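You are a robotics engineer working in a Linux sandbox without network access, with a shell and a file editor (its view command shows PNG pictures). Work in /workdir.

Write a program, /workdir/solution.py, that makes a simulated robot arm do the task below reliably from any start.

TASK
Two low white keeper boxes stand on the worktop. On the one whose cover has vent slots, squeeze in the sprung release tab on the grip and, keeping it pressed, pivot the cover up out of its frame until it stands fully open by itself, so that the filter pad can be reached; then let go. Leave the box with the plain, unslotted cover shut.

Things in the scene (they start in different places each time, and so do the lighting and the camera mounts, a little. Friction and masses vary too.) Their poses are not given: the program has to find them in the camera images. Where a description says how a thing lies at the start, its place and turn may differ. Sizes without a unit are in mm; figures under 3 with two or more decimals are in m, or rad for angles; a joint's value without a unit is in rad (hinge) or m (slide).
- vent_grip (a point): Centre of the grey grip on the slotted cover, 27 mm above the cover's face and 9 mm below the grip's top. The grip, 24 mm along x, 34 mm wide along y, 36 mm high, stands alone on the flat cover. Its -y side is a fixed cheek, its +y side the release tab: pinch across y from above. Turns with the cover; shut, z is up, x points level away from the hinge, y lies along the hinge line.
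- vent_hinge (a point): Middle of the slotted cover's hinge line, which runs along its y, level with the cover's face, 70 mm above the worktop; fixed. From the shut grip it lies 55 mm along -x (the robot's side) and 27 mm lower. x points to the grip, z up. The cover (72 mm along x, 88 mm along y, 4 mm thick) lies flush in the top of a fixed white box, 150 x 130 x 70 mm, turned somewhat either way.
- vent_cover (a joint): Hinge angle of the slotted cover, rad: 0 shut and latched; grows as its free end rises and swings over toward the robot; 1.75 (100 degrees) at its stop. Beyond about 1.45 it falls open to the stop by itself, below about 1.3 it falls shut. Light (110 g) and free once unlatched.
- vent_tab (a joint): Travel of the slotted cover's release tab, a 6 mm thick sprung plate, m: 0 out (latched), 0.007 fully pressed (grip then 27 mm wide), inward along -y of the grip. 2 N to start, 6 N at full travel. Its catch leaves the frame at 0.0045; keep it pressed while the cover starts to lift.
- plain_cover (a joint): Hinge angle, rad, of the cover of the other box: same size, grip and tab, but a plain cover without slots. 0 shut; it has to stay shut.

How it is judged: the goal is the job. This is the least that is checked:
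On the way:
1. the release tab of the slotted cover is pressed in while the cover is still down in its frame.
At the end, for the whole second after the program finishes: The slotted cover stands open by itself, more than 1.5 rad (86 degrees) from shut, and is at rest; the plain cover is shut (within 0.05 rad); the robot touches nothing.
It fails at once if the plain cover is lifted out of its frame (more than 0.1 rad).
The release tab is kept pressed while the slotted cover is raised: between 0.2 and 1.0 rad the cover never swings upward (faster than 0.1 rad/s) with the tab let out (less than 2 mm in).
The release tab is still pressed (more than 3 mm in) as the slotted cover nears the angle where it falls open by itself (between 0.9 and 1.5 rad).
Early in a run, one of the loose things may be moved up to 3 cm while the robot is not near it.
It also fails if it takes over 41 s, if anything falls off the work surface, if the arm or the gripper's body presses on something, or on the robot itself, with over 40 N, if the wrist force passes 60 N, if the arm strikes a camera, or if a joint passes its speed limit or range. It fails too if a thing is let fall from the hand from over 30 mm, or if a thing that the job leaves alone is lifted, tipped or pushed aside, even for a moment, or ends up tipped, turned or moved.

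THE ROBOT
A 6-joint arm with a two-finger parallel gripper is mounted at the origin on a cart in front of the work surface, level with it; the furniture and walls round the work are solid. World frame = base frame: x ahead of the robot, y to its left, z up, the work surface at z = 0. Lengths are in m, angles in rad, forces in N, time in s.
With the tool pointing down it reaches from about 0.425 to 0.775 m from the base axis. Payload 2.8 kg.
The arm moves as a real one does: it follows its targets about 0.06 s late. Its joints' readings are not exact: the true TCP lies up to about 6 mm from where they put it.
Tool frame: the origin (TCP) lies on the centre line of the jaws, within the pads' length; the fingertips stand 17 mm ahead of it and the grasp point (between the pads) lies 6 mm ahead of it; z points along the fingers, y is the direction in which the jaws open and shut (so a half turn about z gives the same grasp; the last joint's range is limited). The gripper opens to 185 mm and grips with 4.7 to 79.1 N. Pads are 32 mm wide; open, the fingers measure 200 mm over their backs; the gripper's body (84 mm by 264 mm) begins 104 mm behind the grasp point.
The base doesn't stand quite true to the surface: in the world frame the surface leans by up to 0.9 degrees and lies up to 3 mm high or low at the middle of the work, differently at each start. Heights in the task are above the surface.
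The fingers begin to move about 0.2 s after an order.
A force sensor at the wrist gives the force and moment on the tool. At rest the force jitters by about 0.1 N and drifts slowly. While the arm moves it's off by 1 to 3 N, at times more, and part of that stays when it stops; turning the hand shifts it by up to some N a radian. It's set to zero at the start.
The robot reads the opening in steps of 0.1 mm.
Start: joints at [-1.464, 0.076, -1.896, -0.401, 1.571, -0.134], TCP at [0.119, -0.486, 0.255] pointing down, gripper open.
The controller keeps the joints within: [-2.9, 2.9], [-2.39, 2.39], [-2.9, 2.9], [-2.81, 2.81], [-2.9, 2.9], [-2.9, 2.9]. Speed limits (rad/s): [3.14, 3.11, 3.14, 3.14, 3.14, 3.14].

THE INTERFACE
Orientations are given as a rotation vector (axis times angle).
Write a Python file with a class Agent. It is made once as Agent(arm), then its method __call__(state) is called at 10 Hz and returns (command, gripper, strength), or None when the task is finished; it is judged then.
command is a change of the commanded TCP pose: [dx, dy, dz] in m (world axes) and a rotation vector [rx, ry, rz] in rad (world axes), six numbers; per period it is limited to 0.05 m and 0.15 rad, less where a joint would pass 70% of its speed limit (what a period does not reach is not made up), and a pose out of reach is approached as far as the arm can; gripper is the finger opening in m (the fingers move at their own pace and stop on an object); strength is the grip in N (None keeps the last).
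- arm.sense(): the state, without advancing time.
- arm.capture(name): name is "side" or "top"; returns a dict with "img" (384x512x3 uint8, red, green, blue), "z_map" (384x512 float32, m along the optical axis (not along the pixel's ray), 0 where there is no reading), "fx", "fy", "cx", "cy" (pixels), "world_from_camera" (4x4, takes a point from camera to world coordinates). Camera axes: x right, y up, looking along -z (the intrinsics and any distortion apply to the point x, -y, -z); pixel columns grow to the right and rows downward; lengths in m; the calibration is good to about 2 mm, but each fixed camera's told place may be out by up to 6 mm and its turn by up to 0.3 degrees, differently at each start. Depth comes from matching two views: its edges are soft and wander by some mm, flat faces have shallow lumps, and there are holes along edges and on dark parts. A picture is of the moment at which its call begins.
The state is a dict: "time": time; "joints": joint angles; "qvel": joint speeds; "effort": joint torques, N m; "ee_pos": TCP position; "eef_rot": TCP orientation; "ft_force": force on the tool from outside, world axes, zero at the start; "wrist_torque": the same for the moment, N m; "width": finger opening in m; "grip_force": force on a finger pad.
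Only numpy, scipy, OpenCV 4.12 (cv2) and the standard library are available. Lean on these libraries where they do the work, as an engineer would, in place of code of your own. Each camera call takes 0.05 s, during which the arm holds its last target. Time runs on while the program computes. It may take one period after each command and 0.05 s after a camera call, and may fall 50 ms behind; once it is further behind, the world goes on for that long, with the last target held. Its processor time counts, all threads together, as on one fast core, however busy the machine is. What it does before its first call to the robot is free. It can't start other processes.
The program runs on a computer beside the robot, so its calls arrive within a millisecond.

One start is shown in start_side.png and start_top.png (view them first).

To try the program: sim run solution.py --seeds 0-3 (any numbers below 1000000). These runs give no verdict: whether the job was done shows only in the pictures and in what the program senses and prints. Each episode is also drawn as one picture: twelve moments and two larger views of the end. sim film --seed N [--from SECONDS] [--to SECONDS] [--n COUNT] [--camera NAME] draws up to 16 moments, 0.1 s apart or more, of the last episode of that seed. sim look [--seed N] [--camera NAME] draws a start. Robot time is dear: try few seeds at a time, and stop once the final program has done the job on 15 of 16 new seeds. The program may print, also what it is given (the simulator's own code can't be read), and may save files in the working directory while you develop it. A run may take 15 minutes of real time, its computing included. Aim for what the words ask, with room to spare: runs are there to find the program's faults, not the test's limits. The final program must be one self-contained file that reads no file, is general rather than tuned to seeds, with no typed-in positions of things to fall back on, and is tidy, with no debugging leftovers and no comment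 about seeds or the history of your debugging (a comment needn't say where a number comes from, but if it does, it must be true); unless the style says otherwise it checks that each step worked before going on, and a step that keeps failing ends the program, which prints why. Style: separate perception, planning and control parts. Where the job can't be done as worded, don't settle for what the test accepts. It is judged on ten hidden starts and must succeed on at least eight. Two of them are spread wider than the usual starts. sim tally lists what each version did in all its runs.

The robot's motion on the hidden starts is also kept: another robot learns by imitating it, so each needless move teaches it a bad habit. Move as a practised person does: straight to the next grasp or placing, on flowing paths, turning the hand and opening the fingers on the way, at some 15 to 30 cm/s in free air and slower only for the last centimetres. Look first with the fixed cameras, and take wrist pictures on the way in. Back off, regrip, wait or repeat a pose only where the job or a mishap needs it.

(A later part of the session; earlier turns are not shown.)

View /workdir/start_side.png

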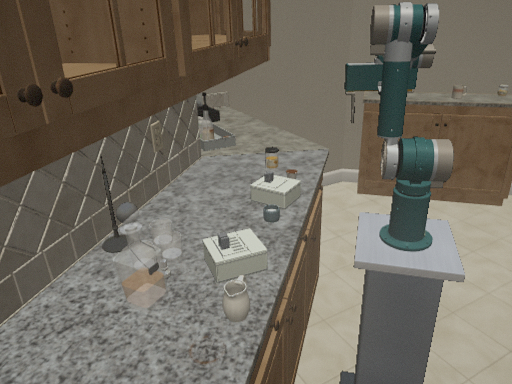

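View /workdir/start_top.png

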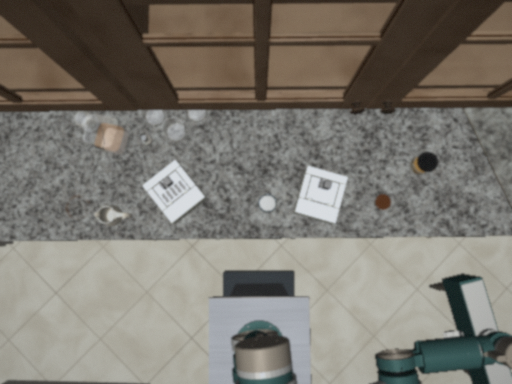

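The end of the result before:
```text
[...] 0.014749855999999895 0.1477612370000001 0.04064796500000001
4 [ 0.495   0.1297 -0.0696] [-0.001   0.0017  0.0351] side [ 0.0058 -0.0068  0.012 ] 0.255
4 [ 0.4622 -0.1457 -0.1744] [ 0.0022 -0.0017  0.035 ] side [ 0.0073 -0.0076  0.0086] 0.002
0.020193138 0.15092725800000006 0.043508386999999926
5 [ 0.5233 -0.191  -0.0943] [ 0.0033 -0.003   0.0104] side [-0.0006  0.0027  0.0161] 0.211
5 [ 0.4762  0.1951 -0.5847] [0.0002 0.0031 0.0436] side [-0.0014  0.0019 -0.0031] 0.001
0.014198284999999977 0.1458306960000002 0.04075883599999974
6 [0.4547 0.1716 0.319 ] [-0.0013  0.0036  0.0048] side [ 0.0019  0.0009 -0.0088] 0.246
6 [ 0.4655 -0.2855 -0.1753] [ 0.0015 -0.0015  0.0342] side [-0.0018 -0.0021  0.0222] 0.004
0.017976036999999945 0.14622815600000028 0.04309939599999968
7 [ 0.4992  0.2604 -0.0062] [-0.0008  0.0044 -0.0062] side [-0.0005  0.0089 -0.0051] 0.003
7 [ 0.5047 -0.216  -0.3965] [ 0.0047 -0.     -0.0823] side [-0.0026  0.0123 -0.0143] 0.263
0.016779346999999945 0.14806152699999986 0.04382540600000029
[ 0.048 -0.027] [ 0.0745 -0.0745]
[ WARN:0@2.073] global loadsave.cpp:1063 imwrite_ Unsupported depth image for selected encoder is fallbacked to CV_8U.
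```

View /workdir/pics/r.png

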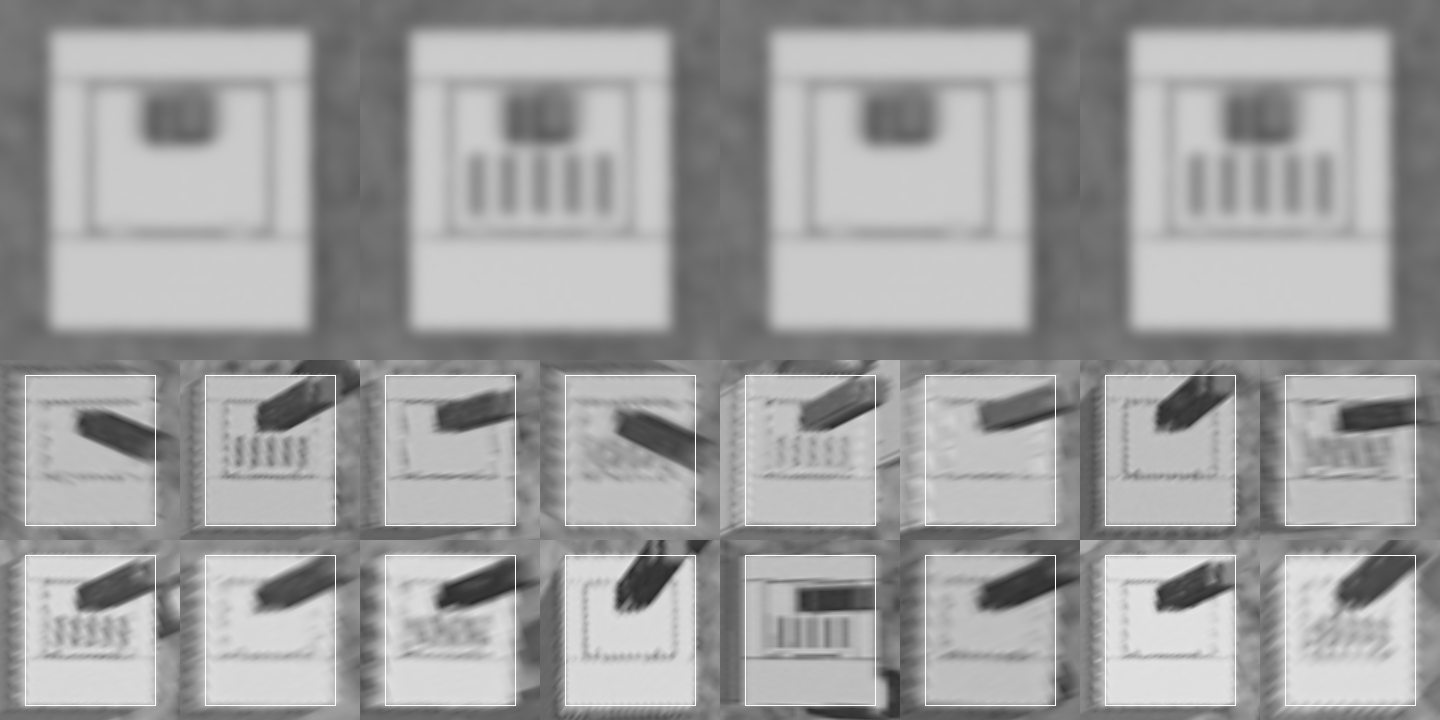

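```bash
cd /workdir; cat > rest.py <<'E'


def locate_vent_box(top, side):
    """Pose of the slotted box. The two cameras' mounting errors are averaged."""
    places = [fit_outline(top, place) for place in detect_boxes(top)]
    slotted = [place for place in places if slot_darkness(top, place) > 0.08]
    if len(slotted) != 1:
        raise Failure(f"saw {len(places)} boxes, {len(slotted)} of them with slots")
    place = slotted[0]
    difference = fit_outline(side, place) - place
    if np.linalg.norm(difference[:2]) < 0.025 and abs(difference[2]) < 0.06:
        place = place + difference * [0.5, 0.5, 0.0]
    box = flat_pose(place)
    # The worktop is known to be nearly level with the base: better than the cameras can tell.
    middle = np.mean(places, axis=0)
    level = np.mean([view.worktop_z(middle) for view in (top, side)])
    lean = np.mean([view.worktop_z(box.pos) for view in (top, side)]) - level
    box.pos[2] = BOX_HEIGHT + np.clip(level / 2, -0.003, 0.003) + lean
    return box


def cabinet_front(view):
    """x of the front of the wall cabinets above the worktop."""
    x, y, z = view.points.T
    overhead = x[(x > 0.4) & (np.abs(y) < 0.5) & (z > 0.4) & (z < 0.7)]
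    return np.percentile(overhead, 5) if len(overhead) > 200 else np.inf


def cover_stands_open(views, box):
    """Whether the cameras see something where the outer part of the open cover belongs."""
    cover = Pose(box.to_world(HINGE), box.rot * about_y(-COVER_STOP))
    count = 0
    for view in views:
        x, y, z = cover.to_local(view.points).T
        count += np.sum((x > 0.035) & (x < 0.08) & (np.abs(y) < 0.05) & (np.abs(z) < 0.018))
    print('count',count)
    return count > 30


# ------------------------------------------------------------------ planning

PERIOD = 0.1
GRASP_AHEAD_OF_TCP = 0.006
SHOULDER = np.array([0.0, 0.0, 0.2636])
WRIST_SIDE_OFFSET = 0.0668
WRIST_LINK = 0.2123
WRIST_TO_TCP = 0.2626
HAND_LENGTH = 0.33          # TCP to the top of the wrist housing
CABINET_CLEARANCE = 0.075   # from the axis of the wrist housing
MIN_ARM_SPAN = 0.175        # shoulder to fourth joint; keeps the elbow from folding shut
PITCHES = np.radians(np.arange(0, 31))
HOVER = 0.06
TRAVEL_SPEED = 0.28
LANDING_SPEED = 0.06
ACCELERATION = 0.6
TURN_SPEED = 0.9


def hand_pose(box, angle, pitch):
    """TCP pose holding the grip at a cover angle, the hand leaning toward the robot by pitch."""
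    grip = box.to_world(HINGE + about_y(-angle).apply(GRIP_FROM_HINGE))
    rot = box.rot * about_y(-pitch) * Rotation.from_euler("x", np.pi)
    return backed_off(Pose(grip, rot), GRASP_AHEAD_OF_TCP)


def backed_off(pose, distance):
    return replace(pose, pos=pose.to_world(np.array([0.0, 0.0, -distance])))


def arm_span(pose):
    """Distance from the shoulder to the fourth joint with the TCP at a pose."""
    wrist = backed_off(pose, WRIST_TO_TCP).pos
    base = np.arctan2(wrist[1], wrist[0]) - np.arcsin(WRIST_SIDE_OFFSET / np.hypot(*wrist[:2]))
    sideways = about_z(base).apply([0.0, 1.0, 0.0])
    link = np.cross(pose.rot.apply([0.0, 0.0, 1.0]), sideways)
    joint = wrist - WRIST_LINK * link / np.linalg.norm(link) - WRIST_SIDE_OFFSET * sideways
    return np.linalg.norm(joint - SHOULDER)


class Swing:
    """The hand's arc about the hinge, pitching with the cover as far as there is room."""

    def __init__(self, box, cabinet_x):
        self.box = box
        first = next((pitch for pitch in PITCHES
                      if backed_off(hand_pose(box, 0.0, pitch), HAND_LENGTH).pos[0]
                      < cabinet_x - CABINET_CLEARANCE), PITCHES[-1])
        last = next((pitch for pitch in PITCHES
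                     if arm_span(hand_pose(box, COVER_STOP, pitch)) < MIN_ARM_SPAN), PITCHES[-1])
        self.pitches = (first, last)

    def pose(self, angle):
        return hand_pose(self.box, angle, np.interp(angle, (0.0, COVER_STOP), self.pitches))

    def axes(self, angle):
        """Rows: away from the hinge, along the hinge, along the arc."""
        radial = (self.box.rot * about_y(-angle)).apply(GRIP_FROM_HINGE / np.linalg.norm(GRIP_FROM_HINGE))
        lateral = self.box.rot.apply([0.0, 1.0, 0.0])
        return np.array([radial, lateral, np.cross(radial, lateral)])


def trajectory(start, vias, goal, landing=0.0):
    """One pose per period on a smooth curve guided by via points, slow for the last stretch."""
    controls = np.array([start.pos, *vias, goal.pos])
    degree = min(2, len(controls) - 1)
    knots = np.r_[np.zeros(degree), np.linspace(0, 1, len(controls) - degree + 1), np.ones(degree)]
    curve = BSpline(knots, controls, degree)
    u = np.linspace(0, 1, 400)
    steps = np.linalg.norm(np.diff(curve(u), axis=0), axis=1)
    done = np.r_[0.0, np.cumsum(steps)]
    left = done[-1] - done
    free_length = max(done[-1] - landing, done[-1] / 2)
    turn = max((goal.rot * start.rot.inv()).magnitude(), 1e-6)
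    speed = np.sqrt(np.minimum(2 * ACCELERATION * np.minimum(done, left),
                               LANDING_SPEED ** 2 + 2 * ACCELERATION * np.maximum(left - landing, 0.0)))
    speed = np.minimum(speed, min(TRAVEL_SPEED, TURN_SPEED * free_length / turn))
    times = np.r_[0.0, np.cumsum(2 * steps / (speed[1:] + speed[:-1]))]
    ticks = np.linspace(0, times[-1], int(np.ceil(times[-1] / PERIOD)) + 1)[1:]
    progress = np.minimum(np.interp(ticks, times, done) / free_length, 1.0)
    rots = Slerp([0, 1], Rotation.concatenate([start.rot, goal.rot]))(1 - (1 - progress) ** 1.4)
    return [Pose(pos, rot) for pos, rot in zip(curve(np.interp(ticks, times, u)), rots)]


def plan_approach(start, grasp):
    """Over the clutter, round the robot's own base, and down onto the grip along the fingers."""
    above = backed_off(grasp, 1.7 * HOVER).pos
    middle = (start.pos + above) / 2
    middle[:2] *= max(1.0, 0.5 / np.hypot(*middle[:2]))
    far = np.linalg.norm(start.pos - above) > 0.2
    vias = [middle] * int(far) + [above, backed_off(grasp, HOVER / 3).pos]
    return trajectory(start, vias, grasp, landing=0.025)


def plan_retreat(start):
    return trajectory(start, [], replace(start, pos=start.pos + [0.0, 0.0, HOVER]))


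# ------------------------------------------------------------------- control

OPEN_WIDTH = 0.075
PINCH_FORCE = 14.0
PRESSED_WIDTH = 0.027
SWING_SPEED = 0.8


class Agent:
    def __init__(self, arm):
        self.arm = arm
        self.state = None
        self.target = None
        self.opening = OPEN_WIDTH
        self.force_zero = np.zeros(3)
        self.steps = self.job()

    def __call__(self, state):
        self.state = state
        if self.target is None:
            self.target = Pose(np.array(state["ee_pos"]), Rotation.from_rotvec(state["eef_rot"]))
        try:
            pose = next(self.steps)
        except StopIteration:
            return None
        except Failure as failure:
            print(f"Stopped: {failure}.")
            return None
        command = np.r_[pose.pos - self.target.pos, (pose.rot * self.target.rot.inv()).as_rotvec()]
        self.target = pose
        return command, self.opening, PINCH_FORCE

    @property
    def force(self):
        return self.state["ft_force"] - self.force_zero

    def look(self):
        return [View(self.arm.capture(name)) for name in ("top", "side")]

    def job(self):
        top, side = self.look()
        swing = self.swing = Swing(locate_vent_box(top, side), cabinet_front(top))
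        print(swing.box.pos, swing.box.rot.as_rotvec(), swing.pitches, cabinet_front(top))
        cover_stands_open((top,side), swing.box)
        self.angle = 0.0
        yield from plan_approach(self.target, swing.pose(0.0))
        self.opening = 0.0
        yield self.target
        yield self.target
        self.force_zero = np.array(self.state["ft_force"])
        lateral = swing.axes(0.0)[1]
        for _ in range(12):
            yield replace(self.target, pos=self.target.pos + lateral * np.clip(1e-4 * (self.force @ lateral), -.002, .002))
        give = swing.axes(0.0) @ (self.target.pos - swing.pose(0.0).pos)
        for a in np.arange(.03, 2.0, .06):
            self.angle = a
            f = swing.axes(a) @ self.force
            if np.linalg.norm(f) > 22: break
            give += np.clip(f * [5e-5, 5e-5, 0], -.001, .001)
            p = swing.pose(a)
            yield replace(p, pos=p.pos + give @ swing.axes(a))
        self.opening = OPEN_WIDTH
        for _ in range(4): yield self.target
        yield from plan_retreat(self.target)
        cover_stands_open(self.look(), swing.box)
E
cat > logtail.py <<'E'

_Base=Agent
np.set_printoptions(precision=2,suppress=True,linewidth=200,floatmode='fixed')
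class Agent(_Base):
    def __call__(s,st):
        if hasattr(s,'swing') and np.linalg.norm(st['ee_pos']-s.swing.box.pos)<.1:
            A=s.swing.axes(s.angle)
            print('%.1f a%.2f w%.1f g%.1f'%(st['time'],s.angle,st['width']*1e3,st['grip_force']),'F',A@(st['ft_force']-s.force_zero),'cmd',1e3*A@(s.target.pos-s.swing.pose(s.angle).pos),'act',1e3*A@(st['ee_pos']-s.swing.pose(s.angle).pos),'T',A@st['wrist_torque'],'q3 %.2f'%st['joints'][2])
        return super().__call__(st)
E
cat perc.py rest.py logtail.py > dev.py; sim run dev.py --seeds 0-1
```

```text
seed 0: ran (11.57 s, 0.17 s of it while the program computed)
  peaks (forces smoothed over 0.04 s; joint_speed as a share of its limit): {'wrist_N': 31.58, 'joint_speed': 0.31}
  printed:
    [0.46 0.27 0.07] [ 0.00  0.00 -0.14] (np.float64(0.0), np.float64(0.5235987755982988)) 0.6090840213263722
    count 0
    3.9 a0.00 w75.0 g0.0 F [-1.62 -0.14 -0.35] cmd [16.45 -0.00 33.51] act [21.85  1.84 45.35] T [0.03 0.07 0.01] q3 -1.94
    4.0 a0.00 w75.0 g0.0 F [-2.76 -1.16 -0.45] cmd [11.84  0.00 24.11] act [13.69  1.01 31.98] T [-0.03  0.10  0.03] q3 -1.97
    4.1 a0.00 w75.0 g0.0 F [-1.75 -1.06  0.70] cmd [ 9.13  0.00 18.59] act [10.06  1.07 24.35] T [-0.02  0.08  0.03] q3 -1.98
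    4.2 a0.00 w75.0 g0.0 F [-1.37 -1.27  0.91] cmd [ 6.51 -0.00 13.27] act [ 8.65  1.61 19.30] T [-0.01  0.06  0.03] q3 -1.99
    4.3 a0.00 w75.0 g0.0 F [-1.12 -1.31  0.78] cmd [3.90 0.00 7.95] act [ 5.99  1.69 13.58] T [-0.02  0.06  0.03] q3 -1.99
    4.4 a0.00 w75.0 g0.0 F [-2.26 -0.93  0.47] cmd [1.29 0.00 2.63] act [2.87 1.19 7.42] T [-0.03  0.08  0.03] q3 -2.00
    4.5 a0.00 w75.0 g0.0 F [-2.09 -0.73 -0.15] cmd [0.00 0.00 0.00] act [0.07 0.29 2.16] T [-0.03  0.07  0.03] q3 -2.01
    4.6 a0.00 w75.0 g0.0 F [-1.76 -1.02  0.20] cmd [0.00 0.00 0.00] act [-0.69 -0.23  0.22] T [-0.03  0.06  0.03] q3 -2.01
    4.7 a0.00 w75.0 g0.0 F [-1.66 -1.16  0.71] cmd [0.00 0.00 0.00] act [-0.34 -0.41  0.20] T [-0.02  0.06  0.03] q3 -2.01
    4.8 a0.00 w63.4 g0.0 F [0.02 0.09 0.13] cmd [0.00 0.00 0.00] act [-0.24 -0.54  0.16] T [-0.02  0.06  0.02] q3 -2.01
    4.9 a0.00 w45.5 g0.0 F [0.08 0.16 0.19] cmd [ 0.00  0.01 -0.00] act [-0.20 -0.61  0.14] T [-0.02  0.05  0.03] q3 -2.01
    5.0 a0.00 w29.0 g14.3 F [-11.48 -20.08  23.06] cmd [ 0.00  0.03 -0.00] act [ 0.01 -2.44 -0.42] T [-4.31  5.15  2.17] q3 -2.01
    5.1 a0.00 w27.1 g14.1 F [ -7.01 -15.34  27.12] cmd [-0.00 -1.97  0.00] act [ 0.01 -3.46 -0.57] T [-3.37  4.59  1.73] q3 -2.01
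    5.2 a0.00 w26.9 g14.0 F [-3.42 -1.88 10.39] cmd [ 0.00 -3.51 -0.00] act [-0.01 -3.77 -0.29] T [-0.26  1.84  0.22] q3 -2.01
    5.3 a0.00 w26.9 g14.0 F [-2.08  1.45  7.19] cmd [ 0.00 -3.70 -0.00] act [-0.03 -3.85 -0.22] T [ 0.36  1.24 -0.12] q3 -2.02
    5.4 a0.00 w26.9 g14.0 F [-2.19  1.52  7.13] cmd [-0.00 -3.55  0.00] act [-0.03 -3.85 -0.22] T [ 0.35  1.26 -0.11] q3 -2.02
    5.5 a0.00 w26.9 g14.0 F [-2.34  1.54  7.17] cmd [ 0.00 -3.40 -0.00] act [-0.03 -3.85 -0.22] T [ 0.34  1.26 -0.11] q3 -2.02
    5.6 a0.00 w26.9 g14.0 F [-2.34  1.45  7.18] cmd [ 0.00 -3.25 -0.00] act [-0.03 -3.84 -0.22] T [ 0.35  1.27 -0.11] q3 -2.02
    5.7 a0.00 w26.9 g14.0 F [-2.28  1.50  7.23] cmd [ 0.00 -3.10 -0.00] act [-0.03 -3.84 -0.22] T [ 0.35  1.26 -0.12] q3 -2.02
    5.8 a0.00 w26.9 g14.0 F [-2.36  1.50  7.07] cmd [ 0.00 -2.95 -0.00] act [-0.03 -3.85 -0.22] T [ 0.35  1.27 -0.11] q3 -2.02
    5.9 a0.00 w26.9 g14.0 F [-2.31  1.53  7.23] cmd [ 0.00 -2.80 -0.00] act [-0.03 -3.85 -0.22] T [ 0.35  1.26 -0.12] q3 -2.02
    6.0 a0.03 w26.8 g13.9 F [-2.55  3.37 -1.59] cmd [-0.10 -2.72 -0.00] act [-0.01 -3.90 -1.91] T [ 0.74  0.44 -0.31] q3 -2.02
    6.1 a0.09 w26.8 g14.0 F [-2.43  6.09 -4.75] cmd [-0.24 -2.55 -0.00] act [ 0.05 -3.99 -3.51] T [ 1.44 -0.17 -0.71] q3 -2.03
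    6.2 a0.15 w26.8 g14.0 F [-1.78  4.17 -4.46] cmd [-0.37 -2.25 -0.00] act [ 0.29 -3.99 -3.00] T [ 1.15 -0.39 -0.60] q3 -2.05
    6.3 a0.21 w26.9 g14.0 F [-1.81  1.76 -4.89] cmd [-0.47 -2.04 -0.00] act [ 0.50 -3.97 -2.60] T [ 0.72 -0.54 -0.35] q3 -2.07
    6.4 a0.27 w26.9 g14.0 F [-0.71 -0.44 -5.26] cmd [-0.58 -1.95 -0.00] act [ 0.68 -3.96 -2.38] T [ 0.26 -0.74 -0.04] q3 -2.09
    6.5 a0.33 w26.9 g14.0 F [-0.03 -2.44 -5.29] cmd [-0.63 -1.98 -0.00] act [ 0.83 -3.95 -2.30] T [-0.10 -0.98  0.25] q3 -2.12
    6.6 a0.39 w27.0 g14.0 F [ 0.21 -3.93 -5.64] cmd [-0.65 -2.10 -0.00] act [ 0.97 -3.97 -2.29] T [-0.30 -1.10  0.44] q3 -2.14
    6.7 a0.45 w27.0 g14.1 F [ 0.92 -3.05 -6.12] cmd [-0.65 -2.29 -0.00] act [ 1.12 -4.02 -2.33] T [-0.24 -1.12  0.41] q3 -2.16
    6.8 a0.51 w27.0 g14.0 F [ 0.41 -3.02 -5.83] cmd [-0.63 -2.45 -0.00] act [ 1.29 -4.08 -2.40] T [-0.17 -1.14  0.37] q3 -2.18
    6.9 a0.57 w27.0 g14.1 F [ 1.02 -2.55 -5.50] cmd [-0.62 -2.60 -0.00] act [ 1.46 -4.13 -2.51] T [-0.13 -1.13  0.36] q3 -2.20
    7.0 a0.63 w27.0 g14.1 F [ 0.84 -2.71 -5.60] cmd [-0.59 -2.73 -0.00] act [ 1.65 -4.19 -2.64] T [-0.10 -1.16  0.34] q3 -2.22
    7.1 a0.69 w27.0 g14.1 F [ 0.98 -2.62 -5.53] cmd [-0.56 -2.86 -0.00] act [ 1.84 -4.24 -2.79] T [-0.07 -1.18  0.32] q3 -2.24
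    7.2 a0.75 w27.0 g14.1 F [ 1.73 -1.77 -5.68] cmd [-0.53 -2.99 -0.00] act [ 2.04 -4.30 -2.97] T [-0.02 -1.26  0.28] q3 -2.27
    7.3 a0.81 w27.0 g14.1 F [ 0.91 -1.93 -5.91] cmd [-0.46 -3.08 -0.00] act [ 2.24 -4.35 -3.18] T [-0.00 -1.30  0.28] q3 -2.29
    7.4 a0.87 w27.0 g14.1 F [-0.26 -2.42 -6.04] cmd [-0.43 -3.18  0.00] act [ 2.52 -4.40 -3.26] T [-0.00 -1.07  0.32] q3 -2.31
    7.5 a0.93 w27.0 g14.0 F [-4.18 -2.35 -5.22] cmd [-0.47 -3.30  0.00] act [ 2.95 -4.47 -2.94] T [ 0.01 -0.54  0.36] q3 -2.33
    7.6 a0.99 w27.0 g14.0 F [-4.41 -2.11 -5.19] cmd [-0.69 -3.42 -0.00] act [ 3.38 -4.53 -2.81] T [ 0.04 -0.48  0.35] q3 -2.36
    7.7 a1.05 w27.0 g14.0 F [-3.24 -2.46 -5.21] cmd [-0.93 -3.52 -0.00] act [ 3.64 -4.58 -3.37] T [ 0.05 -0.74  0.40] q3 -2.38
    7.8 a1.11 w27.0 g14.0 F [-1.50 -2.70 -5.62] cmd [-1.10 -3.64 -0.00] act [ 3.86 -4.62 -4.06] T [ 0.05 -0.97  0.44] q3 -2.40
    7.9 a1.17 w27.0 g14.0 F [ 0.10 -3.02 -6.13] cmd [-1.19 -3.78 -0.00] act [ 4.04 -4.67 -4.73] T [ 0.06 -1.09  0.50] q3 -2.42
    8.0 a1.23 w27.0 g14.0 F [ 0.90 -3.30 -5.98] cmd [-1.21 -3.93 -0.00] act [ 4.19 -4.71 -5.35] T [ 0.08 -1.21  0.52] q3 -2.44
    8.1 a1.29 w27.0 g14.0 F [ 2.01 -2.94 -5.92] cmd [-1.18 -4.10 -0.00] act [ 4.31 -4.76 -5.93] T [ 0.10 -1.25  0.57] q3 -2.46
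    8.2 a1.35 w27.0 g14.0 F [ 3.31 -3.59 -5.77] cmd [-1.10 -4.24 -0.00] act [ 4.38 -4.81 -6.47] T [ 0.13 -1.27  0.62] q3 -2.48
    8.3 a1.41 w27.0 g14.0 F [ 4.02 -3.55 -6.12] cmd [-0.95 -4.42 -0.00] act [ 4.43 -4.86 -6.94] T [ 0.16 -1.24  0.65] q3 -2.50
    8.4 a1.47 w27.0 g14.0 F [ 4.82 -4.14 -5.99] cmd [-0.77 -4.60 -0.00] act [ 4.45 -4.91 -7.33] T [ 0.20 -1.21  0.64] q3 -2.52
    8.5 a1.53 w27.0 g14.0 F [ 5.57 -3.53 -5.91] cmd [-0.55 -4.81 -0.00] act [ 4.46 -4.96 -7.66] T [ 0.23 -1.15  0.60] q3 -2.54
    8.6 a1.59 w27.0 g14.0 F [ 5.49 -3.14 -6.26] cmd [-0.29 -4.98 -0.00] act [ 4.46 -5.01 -7.91] T [ 0.27 -1.08  0.54] q3 -2.56
    8.7 a1.65 w27.0 g14.0 F [ 6.02 -3.41 -5.84] cmd [-0.03 -5.14 -0.00] act [ 4.45 -5.05 -8.11] T [ 0.29 -0.97  0.51] q3 -2.58
    8.8 a1.71 w27.0 g14.0 F [ 6.23 -2.76 -6.44] cmd [ 0.25 -5.31  0.00] act [ 4.41 -5.09 -8.26] T [ 0.30 -0.87  0.47] q3 -2.59
    8.9 a1.77 w27.0 g14.0 F [10.68 -3.31 -5.34] cmd [ 0.54 -5.45 -0.00] act [ 4.28 -5.13 -7.97] T [ 0.35 -0.58  0.62] q3 -2.61
    9.0 a1.83 w27.0 g14.0 F [11.83 -3.58 -5.33] cmd [ 1.06 -5.61 -0.00] act [ 4.01 -5.17 -6.96] T [ 0.34 -0.31  0.49] q3 -2.62
    9.1 a1.89 w26.9 g13.9 F [-14.80   5.24 -16.44] cmd [ 1.64 -5.79 -0.00] act [ 4.03 -5.34 -9.21] T [-0.12 -4.03 -1.43] q3 -2.62
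    9.2 a1.95 w27.0 g13.9 F [-11.23   5.43 -19.39] cmd [ 1.52 -5.79 -3.77] act [  3.37  -5.37 -12.98] T [-0.12 -4.42 -1.26] q3 -2.63
    9.3 a1.95 w27.0 g13.9 F [-11.88   5.40 -19.09] cmd [ 1.52 -5.79 -3.77] act [  3.38  -5.37 -12.99] T [-0.10 -4.35 -1.24] q3 -2.63
    9.4 a1.95 w38.6 g1.2 F [-1.44  2.66 -1.57] cmd [ 1.52 -5.79 -3.77] act [  4.10  -5.10 -10.39] T [-0.16  0.29 -0.55] q3 -2.63
    9.5 a1.95 w56.5 g0.0 F [-0.80 -0.23  0.10] cmd [ 1.52 -5.79 -3.77] act [ 4.05 -5.78 -8.82] T [0.04 0.78 0.05] q3 -2.63
    9.6 a1.95 w71.8 g0.0 F [-1.28  0.12  0.55] cmd [ 3.17 -5.79 -5.59] act [ 3.09 -6.51 -6.01] T [0.02 0.81 0.01] q3 -2.63
    9.7 a1.95 w74.7 g0.0 F [-1.49 -0.23  1.03] cmd [  8.09  -5.79 -11.04] act [ 4.39 -7.64 -5.53] T [0.03 0.84 0.02] q3 -2.63
    9.8 a1.95 w75.0 g0.0 F [-1.24  0.26  1.45] cmd [ 16.31  -5.79 -20.12] act [ 10.53  -8.83 -10.64] T [0.02 0.84 0.03] q3 -2.63
    count 310
seed 1: ran (10.67 s, 0.17 s of it while the program computed)
  peaks (forces smoothed over 0.04 s; joint_speed as a share of its limit): {'wrist_N': 32.78, 'joint_speed': 0.22}
  printed:
    [ 0.52 -0.16  0.07] [0.00 0.00 0.74] (np.float64(0.05235987755982989), np.float64(0.5235987755982988)) 0.608701217854205
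    count 0
    2.9 a0.00 w75.0 g0.0 F [ 1.19  2.10 -1.89] cmd [14.25  0.00 33.33] act [19.22 -0.80 43.72] T [0.05 0.05 0.01] q3 -1.95
    3.0 a0.00 w75.0 g0.0 F [ 0.28  2.29 -1.20] cmd [10.36  0.00 24.23] act [12.48 -0.05 30.80] T [0.07 0.07 0.00] q3 -1.97
    3.1 a0.00 w75.0 g0.0 F [ 0.83  1.94 -0.85] cmd [ 8.01  0.00 18.74] act [ 9.40 -0.52 23.65] T [0.06 0.06 0.01] q3 -1.98
    3.2 a0.00 w75.0 g0.0 F [ 1.31  1.58 -0.21] cmd [ 5.71  0.00 13.37] act [ 7.71 -1.33 18.89] T [0.03 0.05 0.03] q3 -1.98
    3.3 a0.00 w75.0 g0.0 F [ 1.18  1.64 -0.74] cmd [3.42 0.00 7.99] act [ 5.48 -1.20 13.20] T [0.03 0.06 0.02] q3 -1.99
    3.4 a0.00 w75.0 g0.0 F [ 0.76  1.98 -0.57] cmd [1.12 0.00 2.62] act [ 2.82 -0.79  7.11] T [0.04 0.06 0.03] q3 -2.00
    3.5 a0.00 w75.0 g0.0 F [ 0.93  1.76 -0.93] cmd [0.00 0.00 0.00] act [ 0.30 -0.12  1.91] T [0.05 0.06 0.01] q3 -2.00
    3.6 a0.00 w75.0 g0.0 F [ 0.96  1.74 -1.42] cmd [0.00 0.00 0.00] act [-0.52  0.05  0.11] T [0.04 0.07 0.02] q3 -2.00
    3.7 a0.00 w75.0 g0.0 F [ 1.36  1.69 -0.90] cmd [0.00 0.00 0.00] act [-0.37 -0.08  0.20] T [0.03 0.06 0.03] q3 -2.00
    3.8 a0.00 w63.4 g0.0 F [-0.01  0.02 -0.01] cmd [0.00 0.00 0.00] act [-0.37 -0.08  0.20] T [0.04 0.07 0.03] q3 -2.00
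    3.9 a0.00 w45.5 g0.0 F [-0.01  0.07  0.03] cmd [ 0.00  0.00 -0.00] act [-0.35 -0.08  0.20] T [0.05 0.07 0.02] q3 -2.00
    4.0 a0.00 w31.6 g14.0 F [ -4.64 -20.82  -9.21] cmd [ 0.00  0.01 -0.00] act [-0.28 -1.19  0.89] T [-4.45  0.44  1.93] q3 -2.00
    4.1 a0.00 w31.5 g14.0 F [ -5.73 -17.40  -9.20] cmd [ 0.00 -1.99 -0.00] act [-0.30 -1.27  0.96] T [-3.51  0.25  1.54] q3 -2.00
    4.2 a0.00 w28.7 g14.0 F [ -8.65 -17.82  -5.13] cmd [ 0.00 -3.73 -0.00] act [-0.25 -2.70  1.13] T [-3.62  1.20  1.51] q3 -2.00
    4.3 a0.00 w26.9 g14.0 F [-4.52 -4.82 -1.75] cmd [-0.00 -5.51  0.00] act [-0.26 -3.82  0.86] T [-0.78  0.79  0.40] q3 -2.00
    4.4 a0.00 w26.8 g14.0 F [-4.39  0.69  2.62] cmd [-0.00 -6.00  0.00] act [-0.24 -3.97  0.27] T [ 0.33  1.38 -0.02] q3 -1.99
    4.5 a0.00 w26.8 g14.0 F [-5.87  4.40  5.45] cmd [ 0.00 -5.93 -0.00] act [-0.22 -4.04  0.11] T [ 1.09  1.95 -0.38] q3 -1.99
    4.6 a0.00 w26.8 g14.0 F [-5.76  4.28  5.55] cmd [ 0.00 -5.49 -0.00] act [-0.23 -4.04  0.11] T [ 1.06  1.93 -0.36] q3 -1.99
    4.7 a0.00 w26.8 g14.0 F [-5.83  4.23  5.63] cmd [ 0.00 -5.06 -0.00] act [-0.23 -4.04  0.11] T [ 1.06  1.93 -0.36] q3 -1.99
    4.8 a0.00 w26.8 g14.0 F [-5.69  4.37  5.50] cmd [ 0.00 -4.64 -0.00] act [-0.23 -4.04  0.11] T [ 1.05  1.94 -0.37] q3 -1.99
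    4.9 a0.00 w26.8 g14.0 F [-5.75  4.16  5.54] cmd [ 0.00 -4.20 -0.00] act [-0.22 -4.04  0.11] T [ 1.06  1.92 -0.36] q3 -1.99
    5.0 a0.03 w26.8 g14.0 F [-4.82 -1.29  3.77] cmd [-0.28 -3.99 -0.00] act [-0.21 -3.95 -1.70] T [-0.17  1.57  0.22] q3 -1.99
    5.1 a0.09 w26.9 g14.0 F [-5.50 -6.39 -3.66] cmd [-0.51 -4.06 -0.00] act [-0.32 -3.84 -3.67] T [-1.33  0.56  0.67] q3 -2.00
    5.2 a0.15 w26.8 g14.0 F [-3.83 -5.81 -3.63] cmd [-0.79 -4.38 -0.00] act [-0.33 -3.91 -3.88] T [-1.02  0.18  0.60] q3 -2.01
    5.3 a0.21 w26.8 g14.0 F [-3.17 -4.59 -4.35] cmd [-1.00 -4.67 -0.00] act [-0.35 -3.98 -4.03] T [-0.76 -0.00  0.47] q3 -2.02
    5.4 a0.27 w26.8 g14.0 F [-2.42 -3.31 -3.87] cmd [-1.17 -4.90 -0.00] act [-0.37 -4.06 -4.00] T [-0.48 -0.22  0.29] q3 -2.03
    5.5 a0.33 w26.8 g14.0 F [-1.33 -1.07 -3.65] cmd [-1.30 -5.06 -0.00] act [-0.37 -4.15 -3.46] T [-0.06 -0.45 -0.01] q3 -2.04
    5.6 a0.39 w26.8 g14.0 F [ 0.53  0.73 -4.13] cmd [-1.38 -5.11  0.00] act [-0.37 -4.25 -2.97] T [ 0.35 -0.64 -0.35] q3 -2.05
    5.7 a0.45 w26.8 g14.0 F [ 0.48  2.77 -3.71] cmd [-1.36 -5.08 -0.00] act [-0.39 -4.33 -2.63] T [ 0.66 -0.78 -0.66] q3 -2.06
    5.8 a0.51 w26.7 g14.0 F [ 0.97  3.82 -3.64] cmd [-1.35 -4.94 -0.00] act [-0.41 -4.39 -2.39] T [ 0.77 -0.83 -0.83] q3 -2.07
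    5.9 a0.57 w26.8 g14.0 F [ 0.64  3.04 -3.46] cmd [-1.31 -4.75 -0.00] act [-0.41 -4.41 -2.24] T [ 0.64 -0.74 -0.76] q3 -2.09
    6.0 a0.63 w26.8 g14.0 F [ 0.31  3.67 -2.98] cmd [-1.29 -4.60 -0.00] act [-0.39 -4.45 -2.08] T [ 0.61 -0.73 -0.81] q3 -2.10
    6.1 a0.69 w26.8 g14.0 F [ 1.22  2.61 -3.10] cmd [-1.29 -4.41 -0.00] act [-0.37 -4.49 -1.93] T [ 0.55 -0.70 -0.80] q3 -2.11
    6.2 a0.75 w26.8 g14.0 F [ 0.81  2.97 -3.02] cmd [-1.23 -4.28 -0.00] act [-0.33 -4.52 -1.78] T [ 0.50 -0.69 -0.83] q3 -2.12
    6.3 a0.81 w26.8 g14.0 F [ 1.30  3.13 -2.96] cmd [-1.20 -4.13 -0.00] act [-0.29 -4.55 -1.64] T [ 0.44 -0.68 -0.81] q3 -2.13
    6.4 a0.87 w26.8 g14.0 F [ 0.48  2.51 -2.90] cmd [-1.15 -3.98 -0.00] act [-0.24 -4.57 -1.52] T [ 0.31 -0.64 -0.71] q3 -2.14
    6.5 a0.93 w26.8 g14.0 F [ 0.51  1.41 -3.03] cmd [-1.13 -3.85 -0.00] act [-0.17 -4.58 -1.40] T [ 0.19 -0.57 -0.55] q3 -2.15
    6.6 a0.99 w26.8 g14.0 F [ 0.77  0.98 -3.05] cmd [-1.12 -3.78 -0.00] act [-0.10 -4.59 -1.37] T [ 0.08 -0.55 -0.38] q3 -2.16
    6.7 a1.05 w26.8 g14.0 F [ 1.11 -0.10 -2.51] cmd [-1.09 -3.73 -0.00] act [-0.02 -4.60 -1.39] T [-0.01 -0.52 -0.22] q3 -2.17
    6.8 a1.11 w26.8 g14.0 F [ 1.00 -0.92 -2.48] cmd [-1.04 -3.74 -0.00] act [ 0.07 -4.62 -1.44] T [-0.09 -0.50 -0.05] q3 -2.19
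    6.9 a1.17 w26.8 g14.0 F [ 0.96 -1.12 -3.27] cmd [-1.00 -3.78 -0.00] act [ 0.17 -4.64 -1.56] T [-0.13 -0.50  0.03] q3 -2.20
    7.0 a1.23 w26.8 g14.0 F [ 2.20 -0.82 -2.84] cmd [-0.96 -3.84 -0.00] act [ 0.26 -4.66 -1.72] T [-0.13 -0.54  0.06] q3 -2.21
    7.1 a1.29 w26.8 g14.0 F [ 2.32 -1.70 -2.77] cmd [-0.86 -3.88 -0.00] act [ 0.35 -4.69 -1.87] T [-0.14 -0.56  0.08] q3 -2.21
    7.2 a1.35 w26.8 g14.0 F [-0.45 -2.21 -2.43] cmd [-0.75 -3.97 -0.00] act [ 0.53 -4.67 -1.79] T [-0.21 -0.31  0.43] q3 -2.22
    7.3 a1.41 w26.9 g14.0 F [-7.74 -6.82 -1.09] cmd [-0.78 -4.08 -0.00] act [ 0.88 -4.58 -1.50] T [-0.32  0.24  1.27] q3 -2.23
    7.4 a1.47 w26.8 g14.0 F [-7.36 -5.37 -0.98] cmd [-1.17 -4.42 -0.00] act [ 1.20 -4.63 -1.60] T [-0.25  0.21  1.03] q3 -2.24
    7.5 a1.53 w26.8 g14.0 F [ 2.39  2.89 -3.00] cmd [-1.54 -4.69 -0.00] act [ 1.13 -4.86 -2.78] T [-0.09 -0.43 -0.94] q3 -2.25
    7.6 a1.59 w26.7 g14.0 F [11.77 10.27 -4.17] cmd [-1.43 -4.54 -0.00] act [ 0.99 -5.05 -3.72] T [-0.06 -0.82 -2.64] q3 -2.26
    7.7 a1.65 w26.8 g14.0 F [ 4.85  2.99 -3.08] cmd [-0.85 -4.03 -0.00] act [ 1.20 -4.89 -3.57] T [-0.18 -0.47 -1.04] q3 -2.27
    7.8 a1.71 w26.8 g14.0 F [ 1.80 -0.84 -2.95] cmd [-0.62 -3.88 -0.00] act [ 1.54 -4.80 -3.22] T [-0.16 -0.27 -0.05] q3 -2.28
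    7.9 a1.77 w26.7 g14.0 F [11.82  6.67 -3.86] cmd [-0.54 -3.92 -0.00] act [ 1.61 -4.97 -3.01] T [-0.31 -0.28 -1.71] q3 -2.28
    8.0 a1.83 w26.8 g14.0 F [ 8.08  2.68 -3.66] cmd [ 0.04 -3.59 -0.00] act [ 1.86 -4.87 -2.38] T [-0.28 -0.12 -0.87] q3 -2.29
    8.1 a1.89 w26.8 g14.0 F [ 1.52  0.13 -8.93] cmd [ 0.43 -3.45 -0.00] act [ 2.13 -4.80 -3.40] T [-0.13 -1.44 -0.11] q3 -2.29
    8.2 a1.95 w26.7 g14.0 F [  9.89   9.29 -20.95] cmd [ 0.48 -3.45 -0.00] act [ 1.65 -5.08 -6.83] T [-0.74 -3.72 -2.33] q3 -2.30
    8.3 a1.95 w26.7 g14.1 F [ 16.25  13.88 -25.94] cmd [ 0.48 -3.45 -0.00] act [ 1.42 -5.17 -6.58] T [-1.09 -4.59 -3.44] q3 -2.30
    8.4 a1.95 w26.7 g14.1 F [ 16.09  13.96 -25.89] cmd [ 0.48 -3.45 -0.00] act [ 1.43 -5.18 -6.58] T [-1.12 -4.54 -3.45] q3 -2.30
    8.5 a1.95 w38.3 g1.2 F [ 1.25  2.26 -2.16] cmd [ 0.48 -3.45 -0.00] act [ 1.53 -4.21 -2.60] T [-0.18  0.15 -0.59] q3 -2.30
    8.6 a1.95 w56.2 g0.0 F [ 1.08 -0.02  0.29] cmd [ 0.48 -3.45 -0.00] act [ 1.87 -4.30 -1.03] T [ 0.03  0.71 -0.02] q3 -2.30
    8.7 a1.95 w71.7 g0.0 F [0.90 0.16 0.64] cmd [ 2.12 -3.45 -1.82] act [ 1.41 -3.36 -0.12] T [ 0.02  0.72 -0.02] q3 -2.30
    8.8 a1.95 w74.6 g0.0 F [-0.39  0.42  1.47] cmd [ 7.05 -3.45 -7.27] act [ 1.99 -0.22 -0.45] T [ 0.01  0.80 -0.10] q3 -2.30
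    8.9 a1.95 w75.0 g0.0 F [ 0.96 -0.05  1.13] cmd [ 15.26  -3.45 -16.35] act [ 8.47 -0.29 -7.61] T [ 0.03  0.74 -0.04] q3 -2.29
    count 257
seed 0 drawn, picture: /workdir/pics/film_11_0.png
seed 1 drawn, picture: /workdir/pics/film_11_1.png
2 run
```

View /workdir/pics/film_11_0.png

View /workdir/pics/film_11_1.png

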